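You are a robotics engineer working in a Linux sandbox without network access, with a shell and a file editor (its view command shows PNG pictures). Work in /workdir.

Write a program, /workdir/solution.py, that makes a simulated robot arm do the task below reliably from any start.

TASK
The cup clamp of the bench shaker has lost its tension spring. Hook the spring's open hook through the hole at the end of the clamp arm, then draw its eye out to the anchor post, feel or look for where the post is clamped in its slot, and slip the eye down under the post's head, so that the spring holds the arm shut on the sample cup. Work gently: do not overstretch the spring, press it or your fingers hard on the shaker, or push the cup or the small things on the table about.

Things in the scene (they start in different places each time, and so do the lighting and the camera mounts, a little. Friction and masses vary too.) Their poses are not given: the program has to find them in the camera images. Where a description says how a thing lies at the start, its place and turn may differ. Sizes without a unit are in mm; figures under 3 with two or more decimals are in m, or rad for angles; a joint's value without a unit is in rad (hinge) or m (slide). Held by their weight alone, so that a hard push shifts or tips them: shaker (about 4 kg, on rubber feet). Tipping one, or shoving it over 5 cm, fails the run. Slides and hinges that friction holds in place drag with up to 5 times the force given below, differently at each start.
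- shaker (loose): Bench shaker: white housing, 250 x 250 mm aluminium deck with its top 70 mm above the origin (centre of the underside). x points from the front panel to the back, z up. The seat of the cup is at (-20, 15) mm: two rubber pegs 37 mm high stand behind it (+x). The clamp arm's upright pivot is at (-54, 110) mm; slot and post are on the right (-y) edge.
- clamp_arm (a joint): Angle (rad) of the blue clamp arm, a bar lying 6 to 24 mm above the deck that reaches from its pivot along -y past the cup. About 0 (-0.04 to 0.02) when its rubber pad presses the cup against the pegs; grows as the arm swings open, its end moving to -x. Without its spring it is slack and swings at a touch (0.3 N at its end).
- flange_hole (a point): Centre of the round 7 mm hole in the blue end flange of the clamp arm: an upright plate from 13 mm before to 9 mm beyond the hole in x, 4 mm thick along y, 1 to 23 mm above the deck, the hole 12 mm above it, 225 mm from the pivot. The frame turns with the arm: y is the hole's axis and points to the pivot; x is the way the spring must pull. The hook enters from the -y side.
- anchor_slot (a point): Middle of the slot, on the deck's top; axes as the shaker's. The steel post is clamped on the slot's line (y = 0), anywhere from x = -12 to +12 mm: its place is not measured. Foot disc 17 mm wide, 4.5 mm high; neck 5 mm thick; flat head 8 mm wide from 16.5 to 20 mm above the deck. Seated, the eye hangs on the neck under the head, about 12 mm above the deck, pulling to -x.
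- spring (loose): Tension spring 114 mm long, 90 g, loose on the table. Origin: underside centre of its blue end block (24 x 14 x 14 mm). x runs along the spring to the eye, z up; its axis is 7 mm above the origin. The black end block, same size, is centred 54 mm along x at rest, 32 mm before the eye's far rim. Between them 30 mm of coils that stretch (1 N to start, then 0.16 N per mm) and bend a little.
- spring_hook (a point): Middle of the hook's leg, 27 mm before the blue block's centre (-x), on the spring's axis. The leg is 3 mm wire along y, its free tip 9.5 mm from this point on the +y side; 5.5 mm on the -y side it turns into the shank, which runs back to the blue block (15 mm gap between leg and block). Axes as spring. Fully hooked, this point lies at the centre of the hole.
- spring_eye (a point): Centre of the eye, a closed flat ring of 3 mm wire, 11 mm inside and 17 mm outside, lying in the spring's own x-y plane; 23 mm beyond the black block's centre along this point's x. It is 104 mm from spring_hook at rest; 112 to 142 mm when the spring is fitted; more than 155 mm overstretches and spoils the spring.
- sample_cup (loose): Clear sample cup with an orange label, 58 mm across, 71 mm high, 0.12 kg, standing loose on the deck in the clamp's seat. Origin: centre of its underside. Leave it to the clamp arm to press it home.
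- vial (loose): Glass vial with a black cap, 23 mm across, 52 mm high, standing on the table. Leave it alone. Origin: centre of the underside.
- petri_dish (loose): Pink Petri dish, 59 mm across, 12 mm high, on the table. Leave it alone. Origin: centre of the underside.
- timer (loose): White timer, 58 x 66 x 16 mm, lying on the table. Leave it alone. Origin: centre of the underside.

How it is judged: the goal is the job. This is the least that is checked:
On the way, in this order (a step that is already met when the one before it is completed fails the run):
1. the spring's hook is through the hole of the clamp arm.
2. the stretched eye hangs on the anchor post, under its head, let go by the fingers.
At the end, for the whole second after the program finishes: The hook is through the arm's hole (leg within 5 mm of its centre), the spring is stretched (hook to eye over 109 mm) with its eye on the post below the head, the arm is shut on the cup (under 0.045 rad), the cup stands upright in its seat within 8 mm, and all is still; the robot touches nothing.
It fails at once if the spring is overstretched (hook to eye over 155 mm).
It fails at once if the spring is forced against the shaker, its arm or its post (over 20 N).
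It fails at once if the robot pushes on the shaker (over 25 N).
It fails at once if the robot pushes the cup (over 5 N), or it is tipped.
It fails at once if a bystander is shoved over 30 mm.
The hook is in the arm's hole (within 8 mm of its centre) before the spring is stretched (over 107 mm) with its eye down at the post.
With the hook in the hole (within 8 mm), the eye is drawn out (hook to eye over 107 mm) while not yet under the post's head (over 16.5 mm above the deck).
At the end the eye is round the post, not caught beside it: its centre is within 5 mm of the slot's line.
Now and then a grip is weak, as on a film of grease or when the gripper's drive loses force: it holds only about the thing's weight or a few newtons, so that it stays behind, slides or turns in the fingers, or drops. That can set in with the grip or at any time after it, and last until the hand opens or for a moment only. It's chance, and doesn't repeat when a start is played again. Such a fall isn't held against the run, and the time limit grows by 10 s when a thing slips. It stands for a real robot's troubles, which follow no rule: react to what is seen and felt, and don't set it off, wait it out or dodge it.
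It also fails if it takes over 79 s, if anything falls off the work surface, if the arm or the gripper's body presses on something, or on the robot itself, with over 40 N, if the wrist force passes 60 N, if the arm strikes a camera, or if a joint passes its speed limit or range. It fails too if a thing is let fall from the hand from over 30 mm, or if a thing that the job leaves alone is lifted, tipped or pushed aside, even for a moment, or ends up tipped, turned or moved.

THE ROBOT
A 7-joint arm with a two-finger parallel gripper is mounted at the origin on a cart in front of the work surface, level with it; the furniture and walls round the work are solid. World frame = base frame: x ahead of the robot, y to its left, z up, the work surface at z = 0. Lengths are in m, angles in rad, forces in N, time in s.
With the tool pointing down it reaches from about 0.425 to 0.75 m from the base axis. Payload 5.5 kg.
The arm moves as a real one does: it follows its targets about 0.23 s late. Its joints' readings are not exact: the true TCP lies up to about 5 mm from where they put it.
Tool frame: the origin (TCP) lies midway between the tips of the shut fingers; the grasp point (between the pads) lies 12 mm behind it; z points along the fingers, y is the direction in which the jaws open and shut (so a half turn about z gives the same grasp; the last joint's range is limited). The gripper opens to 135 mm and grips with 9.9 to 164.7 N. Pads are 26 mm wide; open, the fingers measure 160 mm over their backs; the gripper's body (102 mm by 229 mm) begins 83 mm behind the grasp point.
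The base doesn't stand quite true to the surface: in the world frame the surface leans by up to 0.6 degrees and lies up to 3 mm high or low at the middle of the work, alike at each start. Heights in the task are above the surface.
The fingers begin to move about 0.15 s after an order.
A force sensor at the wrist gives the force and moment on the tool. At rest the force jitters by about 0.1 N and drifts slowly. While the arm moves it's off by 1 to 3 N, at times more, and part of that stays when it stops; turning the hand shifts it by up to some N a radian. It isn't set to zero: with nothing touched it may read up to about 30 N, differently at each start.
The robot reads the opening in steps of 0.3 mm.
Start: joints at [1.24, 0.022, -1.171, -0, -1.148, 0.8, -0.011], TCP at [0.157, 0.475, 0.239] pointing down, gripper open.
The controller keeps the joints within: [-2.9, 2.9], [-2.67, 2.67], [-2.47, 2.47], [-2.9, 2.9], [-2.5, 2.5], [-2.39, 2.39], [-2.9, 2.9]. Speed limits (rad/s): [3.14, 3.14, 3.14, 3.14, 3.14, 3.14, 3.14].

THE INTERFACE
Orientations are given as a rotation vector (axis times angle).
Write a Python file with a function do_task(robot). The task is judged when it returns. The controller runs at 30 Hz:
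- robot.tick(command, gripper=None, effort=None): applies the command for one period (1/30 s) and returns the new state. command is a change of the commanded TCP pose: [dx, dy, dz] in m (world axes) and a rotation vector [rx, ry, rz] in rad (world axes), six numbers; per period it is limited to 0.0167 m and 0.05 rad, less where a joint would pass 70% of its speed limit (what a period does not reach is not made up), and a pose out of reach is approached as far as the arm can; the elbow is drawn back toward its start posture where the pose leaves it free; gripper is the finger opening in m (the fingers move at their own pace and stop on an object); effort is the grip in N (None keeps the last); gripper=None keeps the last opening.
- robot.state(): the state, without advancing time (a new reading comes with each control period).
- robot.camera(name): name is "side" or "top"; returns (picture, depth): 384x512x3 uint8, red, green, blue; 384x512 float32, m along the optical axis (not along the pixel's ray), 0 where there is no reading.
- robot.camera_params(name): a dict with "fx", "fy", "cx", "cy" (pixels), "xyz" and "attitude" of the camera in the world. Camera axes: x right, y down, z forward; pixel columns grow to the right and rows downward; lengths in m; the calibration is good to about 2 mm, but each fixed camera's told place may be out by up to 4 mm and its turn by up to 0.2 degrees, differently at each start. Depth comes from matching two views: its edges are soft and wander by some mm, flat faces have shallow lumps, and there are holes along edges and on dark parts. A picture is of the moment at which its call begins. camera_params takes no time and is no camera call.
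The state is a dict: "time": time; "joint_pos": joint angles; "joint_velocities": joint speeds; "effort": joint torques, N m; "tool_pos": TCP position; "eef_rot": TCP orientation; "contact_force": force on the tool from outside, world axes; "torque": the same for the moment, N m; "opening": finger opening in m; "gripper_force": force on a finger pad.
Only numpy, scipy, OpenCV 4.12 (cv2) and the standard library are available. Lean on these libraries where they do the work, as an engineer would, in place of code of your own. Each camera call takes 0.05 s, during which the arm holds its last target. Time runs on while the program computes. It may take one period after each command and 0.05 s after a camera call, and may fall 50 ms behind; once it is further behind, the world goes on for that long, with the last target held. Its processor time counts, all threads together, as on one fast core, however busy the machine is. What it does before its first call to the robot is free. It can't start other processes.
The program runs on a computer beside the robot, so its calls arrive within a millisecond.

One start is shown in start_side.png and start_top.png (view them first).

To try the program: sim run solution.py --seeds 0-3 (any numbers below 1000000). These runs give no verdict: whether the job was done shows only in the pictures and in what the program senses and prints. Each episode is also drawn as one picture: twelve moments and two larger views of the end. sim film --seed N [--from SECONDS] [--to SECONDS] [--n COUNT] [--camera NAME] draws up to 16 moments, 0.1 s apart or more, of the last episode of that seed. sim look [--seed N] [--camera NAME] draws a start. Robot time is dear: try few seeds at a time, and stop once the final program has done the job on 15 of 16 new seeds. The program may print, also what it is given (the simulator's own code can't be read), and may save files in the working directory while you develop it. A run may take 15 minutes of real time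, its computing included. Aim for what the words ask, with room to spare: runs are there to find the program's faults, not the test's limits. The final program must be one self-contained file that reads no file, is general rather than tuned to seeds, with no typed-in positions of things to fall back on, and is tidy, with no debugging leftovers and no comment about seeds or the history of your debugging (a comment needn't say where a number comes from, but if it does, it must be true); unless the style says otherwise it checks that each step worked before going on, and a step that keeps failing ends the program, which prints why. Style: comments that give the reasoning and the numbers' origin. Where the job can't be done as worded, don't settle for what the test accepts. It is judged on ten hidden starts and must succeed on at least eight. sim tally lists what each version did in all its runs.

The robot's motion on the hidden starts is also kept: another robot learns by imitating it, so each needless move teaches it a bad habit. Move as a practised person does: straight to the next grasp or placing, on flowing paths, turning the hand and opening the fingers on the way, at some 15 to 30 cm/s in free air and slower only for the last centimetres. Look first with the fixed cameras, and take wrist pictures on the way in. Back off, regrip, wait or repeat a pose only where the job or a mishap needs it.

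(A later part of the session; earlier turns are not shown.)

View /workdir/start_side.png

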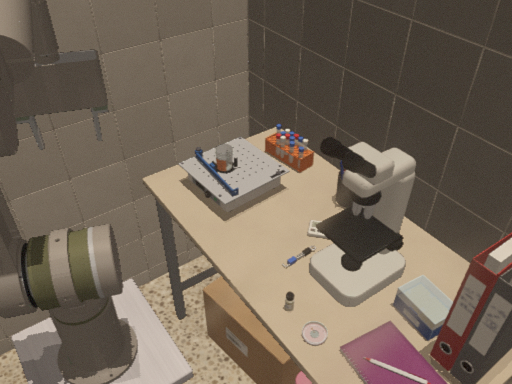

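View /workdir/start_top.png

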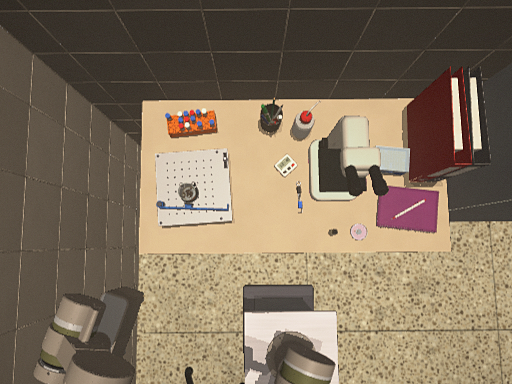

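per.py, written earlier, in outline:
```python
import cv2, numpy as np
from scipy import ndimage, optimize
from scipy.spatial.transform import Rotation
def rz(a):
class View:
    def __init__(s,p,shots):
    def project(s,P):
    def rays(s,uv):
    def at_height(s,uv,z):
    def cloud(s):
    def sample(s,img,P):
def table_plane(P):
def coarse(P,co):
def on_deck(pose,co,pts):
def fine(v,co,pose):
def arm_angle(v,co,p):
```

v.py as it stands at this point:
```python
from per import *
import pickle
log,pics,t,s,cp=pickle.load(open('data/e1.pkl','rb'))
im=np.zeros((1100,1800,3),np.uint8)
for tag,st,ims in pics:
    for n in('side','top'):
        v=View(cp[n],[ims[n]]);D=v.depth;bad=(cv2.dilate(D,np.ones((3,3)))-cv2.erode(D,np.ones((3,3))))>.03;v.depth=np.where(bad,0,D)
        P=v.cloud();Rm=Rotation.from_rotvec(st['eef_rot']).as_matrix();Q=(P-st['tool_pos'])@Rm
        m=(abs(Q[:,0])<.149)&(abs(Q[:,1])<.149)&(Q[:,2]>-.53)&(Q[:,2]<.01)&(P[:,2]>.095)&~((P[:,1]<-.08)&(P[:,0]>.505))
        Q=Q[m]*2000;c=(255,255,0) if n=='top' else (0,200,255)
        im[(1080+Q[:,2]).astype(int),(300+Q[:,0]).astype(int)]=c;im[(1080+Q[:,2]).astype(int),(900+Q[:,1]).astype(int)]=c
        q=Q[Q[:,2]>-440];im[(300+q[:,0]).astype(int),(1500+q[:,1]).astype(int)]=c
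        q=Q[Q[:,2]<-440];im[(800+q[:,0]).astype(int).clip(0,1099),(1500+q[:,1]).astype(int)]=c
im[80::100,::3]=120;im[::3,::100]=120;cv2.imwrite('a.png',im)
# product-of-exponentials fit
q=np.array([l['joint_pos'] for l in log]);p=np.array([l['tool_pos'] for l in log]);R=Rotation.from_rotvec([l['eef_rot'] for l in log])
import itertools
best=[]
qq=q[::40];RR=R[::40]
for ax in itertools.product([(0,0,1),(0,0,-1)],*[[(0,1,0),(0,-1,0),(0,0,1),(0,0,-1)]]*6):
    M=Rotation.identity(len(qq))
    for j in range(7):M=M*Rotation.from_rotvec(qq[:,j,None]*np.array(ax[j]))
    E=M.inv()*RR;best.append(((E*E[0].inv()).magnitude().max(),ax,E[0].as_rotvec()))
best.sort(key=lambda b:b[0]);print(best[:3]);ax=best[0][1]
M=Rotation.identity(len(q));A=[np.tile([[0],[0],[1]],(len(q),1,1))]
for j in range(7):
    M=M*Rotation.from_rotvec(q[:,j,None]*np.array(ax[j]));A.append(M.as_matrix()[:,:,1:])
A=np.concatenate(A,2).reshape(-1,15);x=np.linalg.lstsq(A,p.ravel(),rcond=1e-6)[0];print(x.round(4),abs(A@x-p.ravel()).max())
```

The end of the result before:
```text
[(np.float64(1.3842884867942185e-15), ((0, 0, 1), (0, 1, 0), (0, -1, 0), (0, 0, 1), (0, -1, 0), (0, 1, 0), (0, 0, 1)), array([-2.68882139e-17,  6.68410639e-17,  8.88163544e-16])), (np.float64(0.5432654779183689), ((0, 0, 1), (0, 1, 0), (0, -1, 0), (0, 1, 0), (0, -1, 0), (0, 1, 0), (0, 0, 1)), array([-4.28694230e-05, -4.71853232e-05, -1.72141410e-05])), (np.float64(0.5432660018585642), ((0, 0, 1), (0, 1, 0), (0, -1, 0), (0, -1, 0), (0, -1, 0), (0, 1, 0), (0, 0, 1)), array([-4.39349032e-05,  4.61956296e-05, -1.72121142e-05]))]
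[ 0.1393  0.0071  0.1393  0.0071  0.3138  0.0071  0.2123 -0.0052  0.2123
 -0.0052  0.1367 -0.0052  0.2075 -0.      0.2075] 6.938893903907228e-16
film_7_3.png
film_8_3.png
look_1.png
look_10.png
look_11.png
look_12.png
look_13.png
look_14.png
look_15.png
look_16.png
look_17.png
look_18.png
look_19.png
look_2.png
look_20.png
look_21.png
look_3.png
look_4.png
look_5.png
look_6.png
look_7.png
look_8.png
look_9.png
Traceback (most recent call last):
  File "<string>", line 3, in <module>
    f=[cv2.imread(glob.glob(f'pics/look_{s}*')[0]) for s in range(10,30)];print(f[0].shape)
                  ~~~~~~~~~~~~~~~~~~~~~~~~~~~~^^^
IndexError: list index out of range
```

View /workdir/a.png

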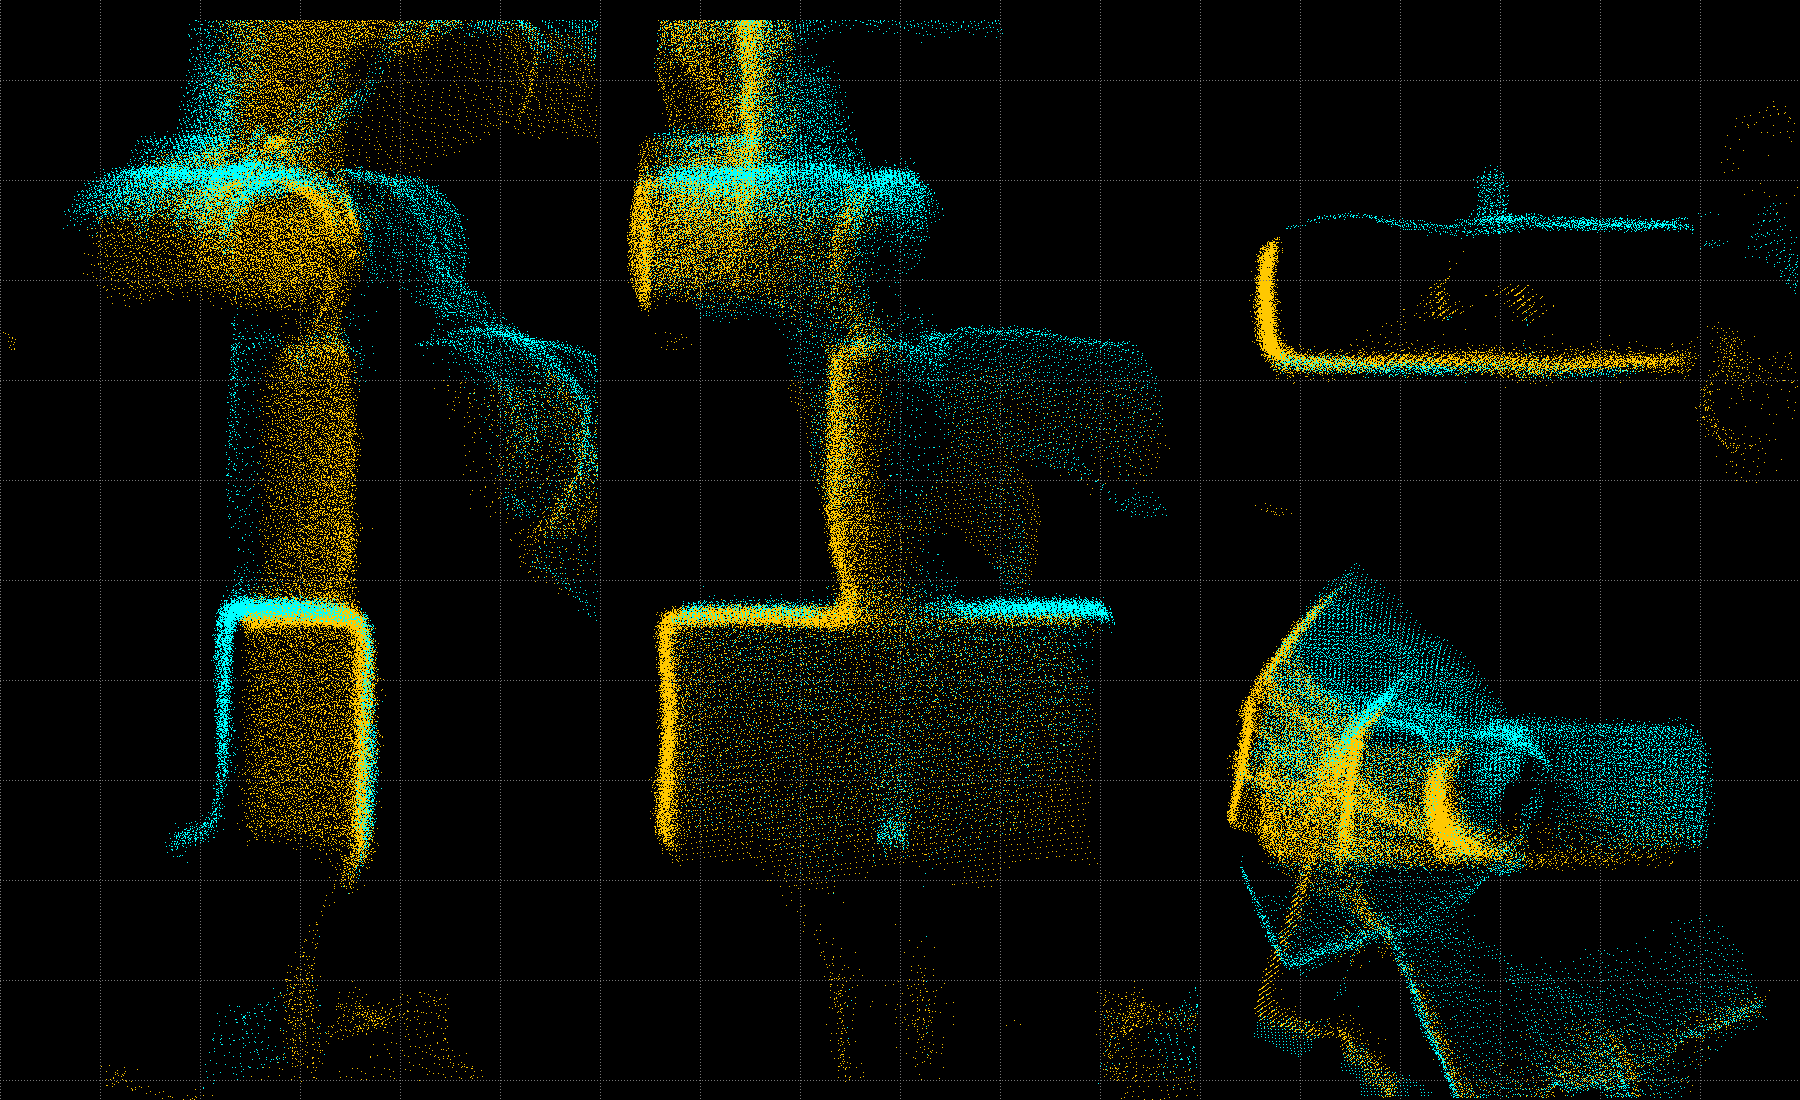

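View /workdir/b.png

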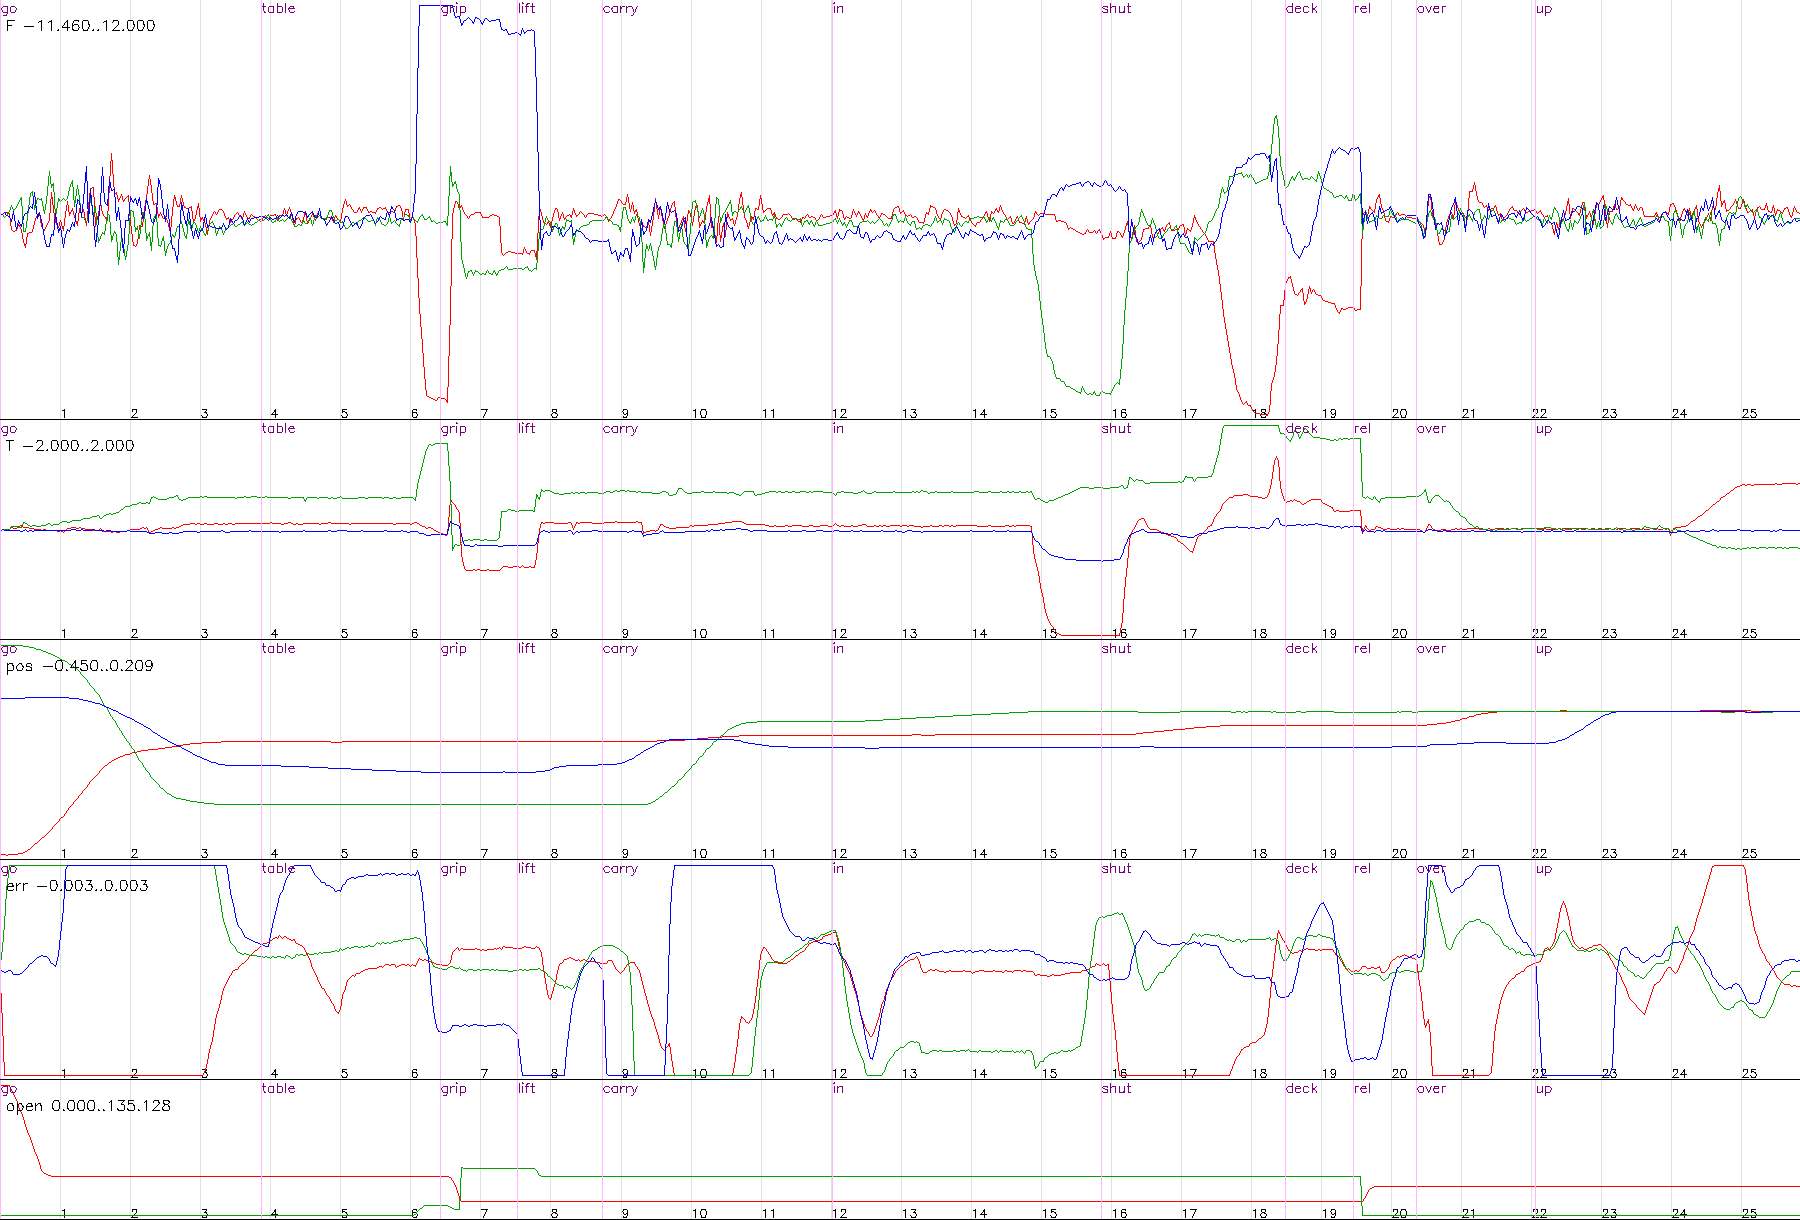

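```bash
cd /workdir; python3 -c "
import cv2,numpy as np,glob
f=[cv2.imread(f'pics/look_{s}.png') for s in range(2,22)];print(f[0].shape)
f=[cv2.resize(i[85:270,140:420],None,fx=1.5,fy=1.5) for i in f]
cv2.imwrite('b.png',np.vstack([np.hstack(f[i:i+4]) for i in range(0,20,4)]))"
```

View /workdir/b.png

```text
(384, 512, 3)
```

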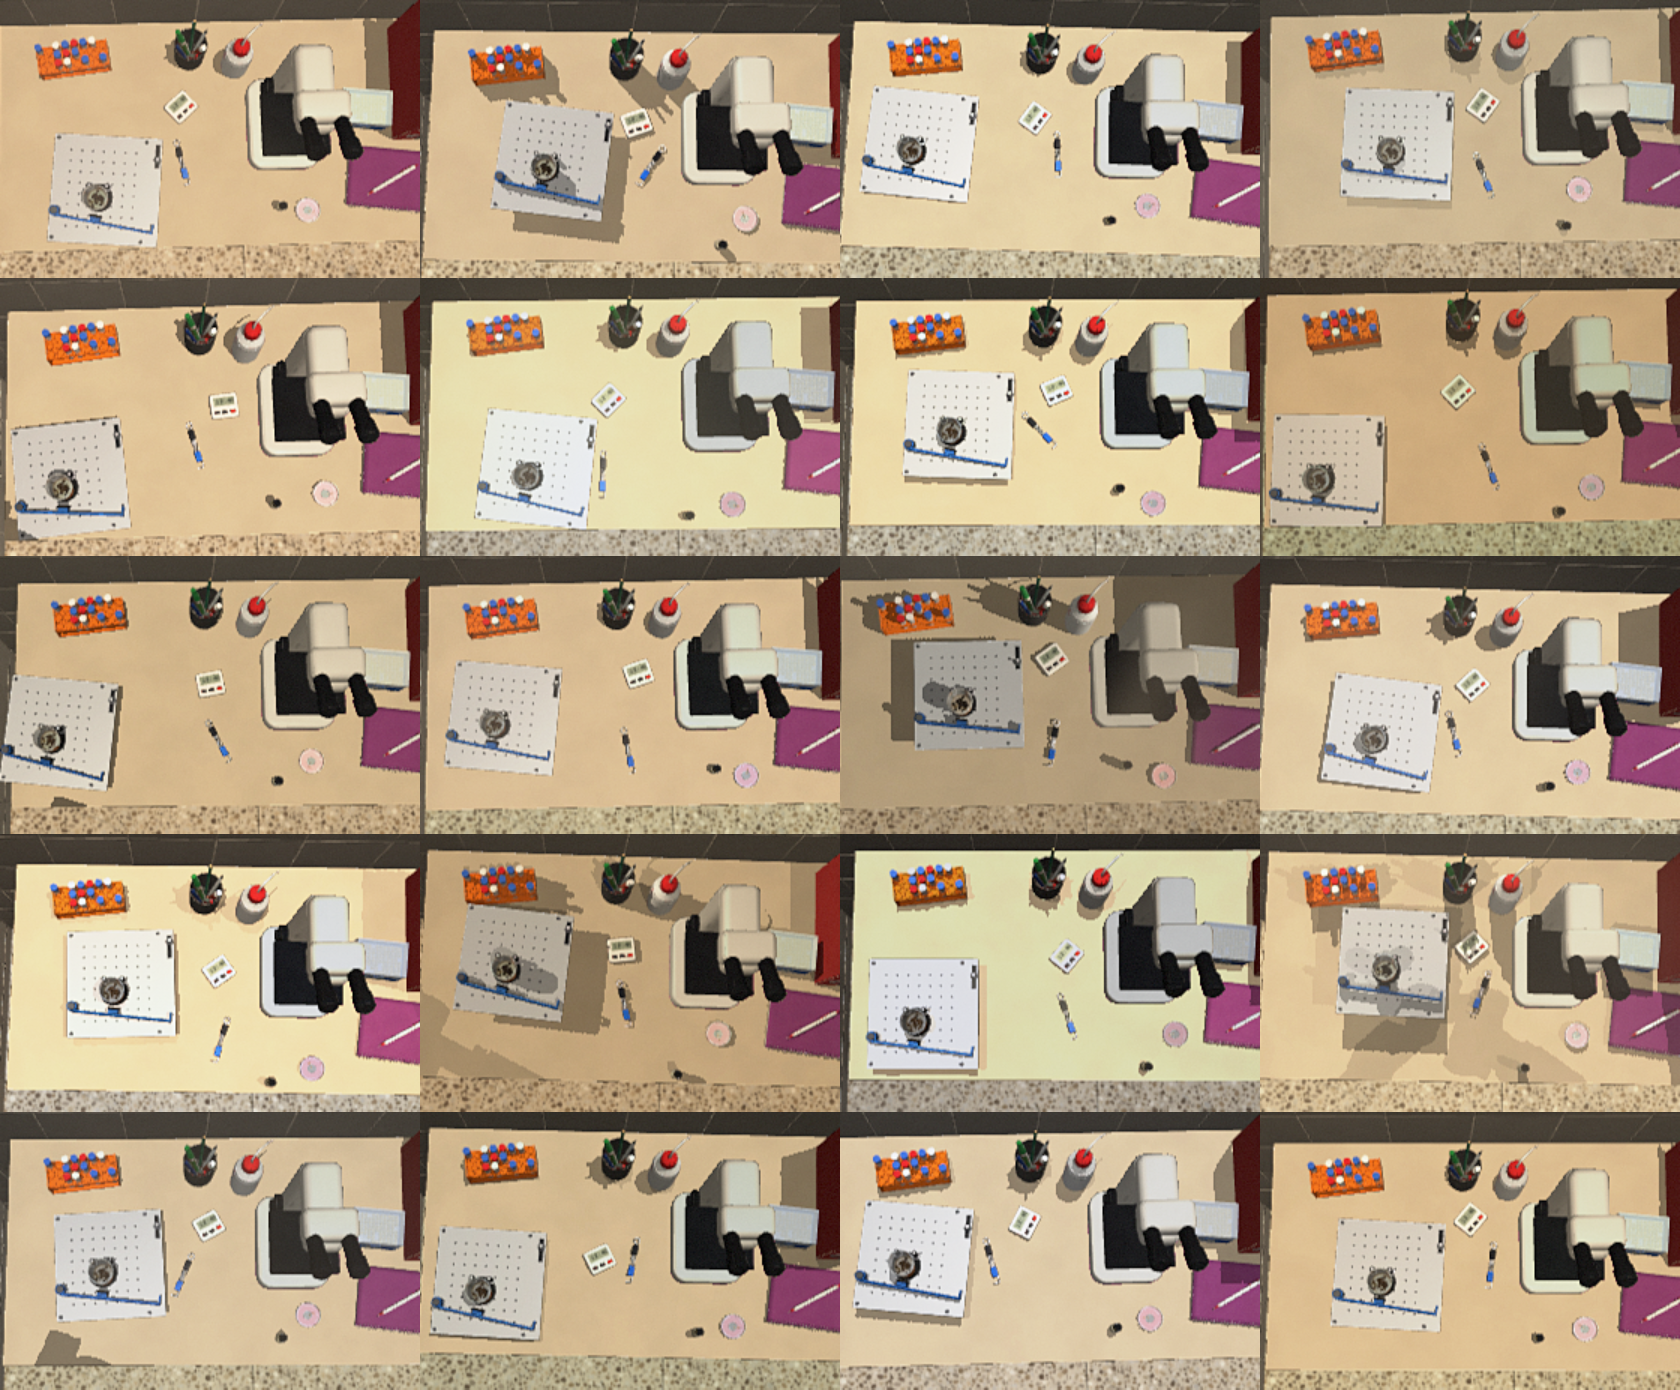

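```bash
cd /workdir; cat > v.py <<'E'
from per import *
import pickle
from scipy.signal import lfilter
log,pics,t,s,cp=pickle.load(open('data/e1.pkl','rb'))
g=[p for p in pics if p[0]=='grip'][0][1];Rg=Rotation.from_rotvec(g['eef_rot']).as_matrix()
B=np.array([0.50448,-0.02664+.004,.0066+.007]);pts=np.array([B+rz(-.157)@[x,0,0] for x in(-.027,0,.054,.077)]);L=(pts-g['tool_pos'])@Rg
o=[]
for tag,st,im in pics[:6]:
    col=[];W=L@Rotation.from_rotvec(st['eef_rot']).as_matrix().T+st['tool_pos']
    for n in('side','top'):
        v=View(cp[n],[im[n]]);uv=v.project(W);u=np.rint(uv[2]).astype(int)-20
        r=cv2.resize(im[n][0][u[1]:u[1]+40,u[0]:u[0]+40],None,fx=8,fy=8,interpolation=cv2.INTER_CUBIC)
        for q in uv:cv2.circle(r,tuple(np.rint((q-u+.5)*8).astype(int)),2,(255,0,0),-1)
        col.append(r)
    o.append(np.vstack(col));cv2.putText(o[-1],tag,(5,20),0,.7,(255,255,0))
cv2.imwrite('a.png',np.hstack(o)[...,::-1])
c=np.array([l['cmd'] for l in log[:115]]);p=np.array([l['tool_pos'] for l in log[:115]])
for d in range(0,8):
  best=min((np.std((lfilter([1-a],[1,-a],np.vstack([np.repeat(c[:1],d,0),c])[:115]-c[0],axis=0)+c[0])-p),a) for a in np.arange(0,.95,.02));print(d,best)
np.set_printoptions(suppress=True,linewidth=200,precision=2)
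for l in log:
    if 5.95<l['time']<7.0 or 7.5<l['time']<8.7 or 11.9<l['time']<13.1: print(round(l['time'],2),l['tag'],l['cmd']*1e3,(l['tool_pos'])*1e3,l['contact_force'],l['joint_velocities']*100,round(l['opening']*1e3,1),round(l['gripper_force'],1))
E
python3 v.py
```

View /workdir/a.png

```text
0 (np.float64(0.005121713529016728), np.float64(0.86))
1 (np.float64(0.003970592462570405), np.float64(0.84))
2 (np.float64(0.0025892117702673344), np.float64(0.8200000000000001))
3 (np.float64(0.0019186274004717818), np.float64(0.78))
4 (np.float64(0.00140218818125804), np.float64(0.74))
5 (np.float64(0.0012639905800086021), np.float64(0.64))
6 (np.float64(0.0013807762366392657), np.float64(0.42))
7 (np.float64(0.001927216251186357), np.float64(0.0))
5.97 table [512.38 -27.9    4.59] [512.55 -27.03   7.34] [2.38 0.02 0.17] [-0.    0.95 -1.76 -0.05  1.48 -0.94 -0.04] 39.9 0.0
6.0 table [512.38 -27.9    4.25] [512.48 -26.99   6.94] [ 1.73 -0.28 -0.02] [-0.04  0.81 -1.66  0.03  1.41 -1.05  0.07] 39.9 0.0
6.03 table [512.38 -27.9    3.92] [512.55 -26.99   6.66] [ 2.09 -0.1   0.32] [ 0.04  0.89 -1.59  0.01  1.46 -1.06  0.07] 39.9 0.0
6.07 table [512.38 -27.9    3.59] [512.49 -26.97   6.29] [ 1.52 -0.27  1.85] [ 0.04  0.83 -1.34 -0.01  1.36 -1.04 -0.07] 39.9 0.9
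6.1 table [512.38 -27.9    3.25] [512.61 -27.01   6.11] [-0.99 -0.36  7.61] [-0.06  0.58 -0.75 -0.06  1.28 -0.37  0.02] 39.9 3.7
6.13 table [512.39 -27.86   3.4 ] [512.7  -26.96   6.07] [-3.23 -0.08 12.55] [ 0.02  0.19 -0.35 -0.01  0.77 -0.03  0.08] 39.9 6.1
6.17 table [512.41 -27.78   3.8 ] [512.68 -26.99   5.93] [-5.36  0.07 16.57] [-0.01  0.3  -0.41  0.12  0.79  0.09  0.09] 39.9 8.1
6.2 table [512.44 -27.67   4.38] [512.73 -27.     5.9 ] [-7.   -0.17 19.74] [ 0.02  0.1  -0.24  0.01  0.54  0.04  0.1 ] 39.9 9.6
6.23 table [512.48 -27.53   5.07] [512.75 -27.     5.87] [-8.24 -0.19 20.91] [-0.03  0.06 -0.12  0.05  0.3   0.07  0.03] 39.9 10.2
6.27 table [512.51 -27.38   5.79] [512.76 -27.04   5.87] [-8.38 -0.03 20.81] [-0.    0.14 -0.03 -0.03 -0.01 -0.07 -0.05] 39.9 10.2
6.3 table [512.55 -27.24   6.48] [512.77 -26.96   5.88] [-8.41 -0.3  20.96] [-0.03  0.05  0.05  0.02  0.01 -0.03 -0.01] 39.9 10.2
6.33 table [512.58 -27.12   7.06] [512.79 -27.02   5.89] [-8.47 -0.23 20.66] [ 0.03  0.03  0.12 -0.1  -0.08  0.02  1.8 ] 39.9 10.2
6.37 table [512.6  -27.04   7.46] [512.75 -26.96   5.84] [-8.53 -0.4  20.72] [-0.04  0.04 -0.03 -0.15 -0.04  0.01  1.35] 39.9 10.2
6.4 table [512.61 -27.01   7.61] [512.76 -26.96   5.84] [-8.32 -0.36 20.83] [-0.07  0.08 -0.03  0.05  0.1  -0.01  0.19] 39.9 10.2
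6.43 grip [512.61 -27.01   7.61] [512.77 -26.97   5.86] [-8.41 -0.42 20.84] [ 0.1   0.08 -0.01  0.03 -0.07 -0.02  0.5 ] 39.9 10.2
6.47 grip [512.61 -27.01   7.61] [512.73 -27.     5.83] [-8.44 -0.33 20.88] [ 0.03  0.09  0.11  0.01  0.06 -0.08  0.77] 39.9 10.2
6.5 grip [512.61 -27.01   7.61] [512.75 -27.     5.83] [-8.44 -0.29 20.75] [ 0.14  0.07 -0.01  0.07  0.05 -0.1   0.53] 39.9 10.2
6.53 grip [512.61 -27.01   7.61] [512.74 -26.97   5.84] [-8.65 -0.51 21.1 ] [ 0.02 -0.01 -0.09 -0.02 -0.03  0.02  0.45] 39.9 10.2
6.57 grip [512.61 -27.01   7.61] [512.83 -26.92   5.87] [-3.34  2.82 16.85] [ 0.24  0.23  0.17  0.37  1.15 -0.81  0.97] 39.4 8.1
6.6 grip [512.61 -27.01   7.61] [513.09 -26.92   6.03] [ 2.09  1.69 14.11] [ 0.13  0.17 -0.23  0.32  1.07  0.23  1.23] 35.8 6.6
6.63 grip [512.61 -27.01   7.61] [513.19 -26.96   6.02] [ 2.84  1.96 11.7 ] [-0.08  0.06 -0.02  0.03  0.67 -0.05  0.01] 30.5 5.6
6.67 grip [512.61 -27.01   7.61] [513.24 -26.97   6.03] [ 2.78  1.41 11.77] [-0.02 -0.05  0.05  0.01  0.   -0.04  0.02] 24.6 5.5
6.7 grip [512.61 -27.01   7.61] [513.17 -26.93   5.98] [ 2.43  1.25 11.74] [-0.08  0.1   0.07 -0.03  0.1   0.09 -0.06] 18.3 5.5
6.73 grip [512.61 -27.01   7.61] [513.22 -26.98   6.  ] [ 2.61 -2.35 11.23] [-0.87 -0.09  0.02  0.01 -0.16 -0.12  2.27] 13.7 49.0
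6.77 grip [512.61 -27.01   7.61] [513.2  -27.01   6.05] [ 2.16 -3.11 11.53] [-0.12 -0.03 -0.13  0.04  0.12 -0.05 -0.05] 13.7 48.6
6.8 grip [512.61 -27.01   7.61] [513.18 -27.05   6.02] [ 2.04 -3.57 11.58] [ 0.03 -0.01  0.    0.    0.04  0.06 -0.02] 13.7 48.6
6.83 grip [512.61 -27.01   7.61] [513.19 -27.     5.98] [ 1.87 -3.14 11.73] [ 0.05  0.05  0.   -0.03  0.13  0.02 -0.05] 13.7 48.6
6.87 grip [512.61 -27.01   7.61] [513.2  -26.99   6.01] [ 2.11 -3.13 11.53] [-0.02  0.03  0.2   0.01 -0.06 -0.05 -0.05] 13.7 48.6
6.9 grip [512.61 -27.01   7.61] [513.2  -27.01   6.04] [ 2.14 -3.41 11.37] [-0.02  0.04 -0.07 -0.07  0.12  0.13  0.08] 13.7 48.6
6.93 grip [512.61 -27.01   7.61] [513.22 -27.03   6.06] [ 2.26 -3.1  11.72] [-0.05 -0.08 -0.09  0.04 -0.05 -0.03 -0.08] 13.7 48.6
6.97 grip [512.61 -27.01   7.61] [513.2  -27.     6.03] [ 2.25 -3.23 11.63] [ 0.06 -0.06 -0.05  0.   -0.08  0.06  0.05] 13.7 48.6
7.53 lift [512.61 -27.01   7.86] [513.22 -27.03   6.01] [-0.11 -2.99 10.84] [-0.04 -0.02 -0.07 -0.01  0.04 -0.07 -0.02] 13.7 48.3
7.57 lift [512.61 -27.01   8.58] [513.22 -27.01   6.  ] [-0.1  -2.97 10.66] [-0.05 -0.02  0.05 -0.05 -0.09 -0.09  0.03] 13.7 48.3
7.6 lift [512.61 -27.01   9.69] [513.26 -27.02   6.04] [-0.17 -3.06 11.06] [ 0.02  0.02  0.03 -0.03 -0.16 -0.05 -0.09] 13.7 48.3
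7.63 lift [512.61 -27.01  11.11] [513.26 -26.99   6.05] [ 0.24 -3.02 10.79] [-0.03  0.03  0.13  0.03 -0.22 -0.06  0.02] 13.7 48.3
7.67 lift [512.61 -27.01  12.79] [513.26 -27.02   6.05] [-0.13 -2.9  10.97] [ 0.07 -0.01  0.05 -0.03  0.02 -0.01  0.02] 13.7 48.3
7.7 lift [512.61 -27.01  14.65] [513.24 -27.     6.03] [-0.17 -3.09 10.95] [ 0.06  0.07 -0.08 -0.    0.07  0.03 -0.09] 13.7 48.3
7.73 lift [512.61 -27.01  16.61] [513.22 -27.     6.  ] [ 0.04 -3.15 11.01] [ 0.04 -0.04  0.04  0.05  0.04  0.01  0.1 ] 13.7 48.3
7.77 lift [512.61 -27.01  18.6 ] [513.23 -26.99   5.99] [ 0.04 -2.98 10.92] [ 0.06 -0.02  0.04  0.19  0.02  0.03  0.06] 13.7 48.3
7.8 lift [512.61 -27.01  20.57] [513.27 -27.     6.09] [-0.46 -3.08  7.43] [ 0.04  0.06  0.94  0.24 -0.33  0.25  0.08] 13.7 46.1
7.83 lift [512.61 -27.01  22.42] [513.23 -26.97   6.27] [ 2.53 -0.93  0.68] [-0.05 -0.    2.28  0.09  0.05  4.31  0.08] 13.7 41.1
7.87 lift [512.61 -27.01  24.1 ] [513.08 -27.02   6.79] [ 2.16 -0.76 -1.55] [-0.   -2.73  4.18  0.04 -1.53  8.15  0.1 ] 13.7 39.9
7.9 lift [512.61 -27.01  25.53] [512.65 -27.01   8.01] [ 1.66 -0.68 -0.69] [-0.09 -4.89  7.57 -0.04 -5.49 10.86  0.08] 13.7 39.9
7.93 lift [512.61 -27.01  26.63] [512.1  -27.12   9.71] [ 1.56 -0.04 -0.55] [ 0.05 -6.15  9.35  0.02 -7.47 11.31  0.09] 13.7 39.9
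7.97 lift [512.61 -27.01  27.35] [511.83 -27.2   11.89] [ 1.7  -0.26 -0.75] [ 0.05 -6.84  9.98 -0.   -7.39 10.51 -0.04] 13.7 39.9
8.0 lift [512.61 -27.01  27.61] [511.75 -27.22  14.15] [ 1.37 -0.38 -0.71] [-0.03 -6.75 10.02 -0.08 -6.73  9.26 -0.02] 13.7 39.9
8.03 lift [512.61 -27.01  27.61] [511.97 -27.28  16.5 ] [ 1.9  -0.89 -0.27] [-0.01 -6.51  9.42 -0.08 -5.67  8.28  0.01] 13.7 39.9
8.07 lift [512.61 -27.01  27.61] [512.25 -27.38  18.7 ] [ 2.44 -0.43 -0.23] [ 0.03 -5.86  8.35 -0.06 -4.84  7.04  0.1 ] 13.7 39.9
8.1 lift [512.61 -27.01  27.61] [512.55 -27.43  20.65] [ 2.42 -0.47 -0.35] [ 0.02 -4.94  6.92 -0.01 -4.07  6.02  0.04] 13.7 39.9
8.13 lift [512.61 -27.01  27.61] [512.76 -27.44  22.24] [ 1.8  -1.14 -0.28] [ 0.09 -4.32  5.57 -0.05 -3.19  5.13  0.1 ] 13.7 39.9
8.17 lift [512.61 -27.01  27.61] [512.82 -27.46  23.5 ] [ 2.25 -0.61 -0.84] [ 0.05 -3.52  4.46 -0.02 -2.68  4.32  0.09] 13.7 39.9
8.2 lift [512.61 -27.01  27.61] [512.89 -27.53  24.5 ] [ 1.83 -0.78 -0.78] [ 0.02 -2.7   3.46 -0.02 -2.24  3.49 -3.  ] 13.7 39.9
8.23 lift [512.61 -27.01  27.61] [512.91 -27.48  25.29] [ 1.99 -0.17 -0.55] [ 0.07 -2.31  2.67 -0.   -1.83  2.84 -0.94] 13.7 39.9
8.27 lift [512.61 -27.01  27.61] [512.97 -27.52  25.96] [ 2.12 -0.29 -0.39] [-0.   -1.84  2.07 -0.01 -1.34  2.35 -0.22] 13.7 39.9
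8.3 lift [512.61 -27.01  27.61] [512.93 -27.55  26.41] [ 1.93 -0.25 -0.15] [-0.08 -1.41  1.66  0.03 -1.13  1.78 -0.67] 13.7 39.9
8.33 lift [512.61 -27.01  27.61] [512.9  -27.51  26.78] [ 2.46 -1.61 -0.78] [ 0.76 -1.12  1.32  0.15 -0.89  1.64 -0.64] 13.7 39.9
8.37 lift [512.61 -27.01  27.61] [512.87 -27.38  27.06] [ 2.03 -0.78 -0.5 ] [ 1.05 -0.85  1.1  -0.05 -0.69  1.1  -0.56] 13.7 39.9
8.4 lift [512.61 -27.01  27.61] [512.9  -27.2   27.28] [ 2.13 -0.89 -0.53] [ 1.05 -0.68  0.71  0.04 -0.47  1.   -0.28] 13.7 39.9
8.43 lift [512.61 -27.01  27.61] [512.85 -27.03  27.47] [ 2.29 -0.66 -0.56] [ 0.83 -0.57  0.56 -0.13 -0.31  0.94 -0.36] 13.7 39.9
8.47 lift [512.61 -27.01  27.61] [512.9  -26.91  27.67] [ 2.12 -0.53 -0.68] [ 0.76 -0.45  0.48 -0.07 -0.39  0.7  -0.34] 13.7 39.9
8.5 lift [512.61 -27.01  27.61] [512.86 -26.79  27.74] [ 1.93 -0.52 -0.88] [ 0.69 -0.36  0.38  0.04 -0.27  0.68 -0.38] 13.7 39.9
8.53 lift [512.61 -27.01  27.61] [512.86 -26.67  27.82] [ 2.16 -0.46 -1.01] [ 0.62 -0.26  0.4  -0.02 -0.02  0.56 -0.28] 13.7 39.9
8.57 lift [512.61 -27.01  27.61] [512.85 -26.58  27.87] [ 2.16 -0.33 -1.18] [ 0.57 -0.21  0.21  0.04 -0.16  0.36 -0.1 ] 13.7 39.9
8.6 lift [512.61 -27.01  27.61] [512.85 -26.49  27.95] [ 2.19 -0.23 -1.02] [ 0.31 -0.17  0.07  0.01 -0.06  0.34 -0.07] 13.7 39.9
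12.03 in [532.25 234.46  83.19] [533.3  235.57  83.91] [ 2.07 -0.36 -1.07] [ 0.1   0.03 -0.12 -0.04  0.01 -0.35 -0.04] 13.7 39.9
12.07 in [532.25 234.46  83.19] [533.36 235.59  83.94] [ 2.37 -0.11 -0.79] [ 0.01  0.    0.03 -0.1  -1.21 -0.59  0.01] 13.7 39.9
12.1 in [532.25 234.46  83.19] [533.16 235.41  83.83] [ 1.91 -0.4  -0.56] [ 0.1   0.18 -0.01  0.04 -1.98 -0.29  0.09] 13.7 39.9
12.13 in [532.25 234.46  83.19] [532.87 235.23  83.67] [ 2.43 -0.13 -0.89] [ 0.    0.06 -0.02  0.02 -1.85 -0.02  0.11] 13.7 39.9
12.17 in [532.28 234.86  83.19] [532.64 235.04  83.54] [ 2.27 -0.52 -0.99] [ 0.05  0.23 -0.03  0.1  -1.35 -0.16  0.08] 13.7 39.9
12.2 in [532.31 235.26  83.19] [532.55 234.93  83.5 ] [ 1.82 -0.37 -0.89] [-0.03  0.17 -0.08  0.02 -1.01 -0.02  0.04] 13.7 39.9
12.23 in [532.34 235.65  83.19] [532.42 234.85  83.42] [ 1.98 -0.65 -0.51] [-0.05  0.32  0.06 -0.01 -0.64  0.07 -0.14] 13.7 39.9
12.27 in [532.37 236.05  83.19] [532.3  234.74  83.24] [ 1.89 -0.28 -0.42] [ 0.06  0.63  0.   -0.09 -0.47  0.02 -0.01] 13.7 39.9
12.3 in [532.4  236.45  83.19] [532.12 234.81  83.05] [ 1.95 -0.24 -0.52] [ 1.19  0.96 -0.07  0.08 -0.42  0.03  1.99] 13.7 39.9
12.33 in [532.43 236.85  83.19] [531.96 235.    82.84] [ 2.39 -0.62 -0.64] [ 1.35  1.2   0.05 -0.03 -0.25  0.04  2.41] 13.7 39.9
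12.37 in [532.46 237.25  83.19] [531.74 235.16  82.55] [ 2.03 -0.57 -0.65] [ 1.41  1.45  0.02 -0.07 -0.23 -0.05  0.89] 13.7 39.9
12.4 in [532.49 237.65  83.19] [531.52 235.38  82.27] [ 2.28 -0.51 -0.18] [ 1.76  1.61  0.06 -0.09 -0.08  0.    1.35] 13.7 39.9
12.43 in [532.52 238.05  83.19] [531.29 235.64  81.92] [ 2.11 -0.37 -0.84] [ 1.8   1.87 -0.04  0.05  0.05  0.04  1.96] 13.7 39.9
12.47 in [532.55 238.45  83.19] [531.06 235.85  81.61] [ 1.72 -0.33 -0.94] [ 1.95  1.83  0.   -0.51 -0.01 -0.    1.92] 13.7 39.9
12.5 in [532.58 238.85  83.19] [530.91 235.96  81.28] [ 2.15 -0.29 -0.6 ] [ 1.95  2.   -0.06 -1.89  0.17  0.08  1.92] 13.7 39.9
12.53 in [532.6  239.24  83.19] [530.85 235.97  81.  ] [ 1.95 -0.27 -0.65] [ 1.8   2.03  0.05 -1.84 -0.07  0.1   1.89] 13.7 39.9
12.57 in [532.63 239.64  83.19] [530.74 236.    80.67] [ 2.42 -0.42 -1.15] [ 1.88  2.46  0.78 -1.25 -0.52  0.46  2.14] 13.7 39.9
12.6 in [532.66 240.04  83.19] [530.8  236.33  80.65] [ 2.23 -0.29 -0.97] [ 2.09  2.23  2.41 -0.53 -0.15  0.1   1.96] 13.7 39.9
12.63 in [532.69 240.44  83.19] [530.97 236.78  80.87] [ 2.36 -0.4  -0.97] [ 2.02  2.18  3.37 -0.31  0.08  0.07  2.16] 13.7 39.9
12.67 in [532.72 240.84  83.19] [531.24 237.37  81.19] [ 2.06 -0.27 -0.76] [ 1.98  2.03  3.65 -0.24 -0.1  -0.04  2.15] 13.7 39.9
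12.7 in [532.75 241.24  83.19] [531.47 237.96  81.51] [ 1.9  -0.15 -0.88] [ 2.06  2.14  3.74 -0.26 -0.08 -0.03  2.23] 13.7 39.9
12.73 in [532.78 241.64  83.19] [531.76 238.59  81.91] [ 2.19 -0.25 -0.84] [ 2.06  2.12  3.6  -0.33  0.02 -0.02  2.2 ] 13.7 39.9
12.77 in [532.81 242.04  83.19] [532.01 239.13  82.21] [ 2.11 -0.52 -0.53] [ 2.18  2.22  3.44 -0.6   0.03 -0.01  2.17] 13.7 39.9
12.8 in [532.84 242.44  83.19] [532.26 239.71  82.56] [ 1.99 -0.42 -0.47] [ 2.09  2.32  3.22 -0.53  0.11  0.11  2.17] 13.7 39.9
12.83 in [532.87 242.84  83.19] [532.43 240.23  82.73] [ 1.87 -0.58 -0.61] [ 2.1   2.3   3.06 -0.55  0.05  0.02  2.14] 13.7 39.9
12.87 in [532.9  243.23  83.19] [532.64 240.74  82.95] [ 1.92 -0.28 -0.66] [ 2.02  2.28  2.88 -0.59 -0.04  0.03  2.29] 13.7 39.9
12.9 in [532.93 243.63  83.19] [532.75 241.2   83.11] [ 2.39  0.07 -1.01] [ 2.18  2.27  2.65 -0.61  0.04  0.05  2.18] 13.7 39.9
12.93 in [532.96 244.03  83.19] [532.93 241.7   83.25] [ 2.53  0.1  -1.06] [ 2.09  2.29  2.5  -0.53 -0.06  0.05  2.12] 13.7 39.9
12.97 in [532.99 244.43  83.19] [533.02 242.15  83.31] [ 2.57 -0.36 -1.1 ] [ 2.13  2.38  2.48 -0.51  0.08 -0.    2.32] 13.7 39.9
13.0 in [533.02 244.83  83.19] [533.11 242.6   83.41] [ 2.2  -0.27 -1.12] [ 2.09  2.26  2.47 -0.65 -0.13 -0.02  2.21] 13.7 39.9
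13.03 in [533.04 245.23  83.19] [533.19 243.02  83.49] [ 2.33 -0.35 -0.77] [ 2.13  2.17  2.34 -0.5  -0.05 -0.03  2.18] 13.7 39.9
13.07 in [533.07 245.63  83.19] [533.29 243.48  83.57] [ 2.05 -0.05 -1.  ] [ 2.12  2.18  2.19 -0.52  0.03 -0.03  2.25] 13.7 39.9
```

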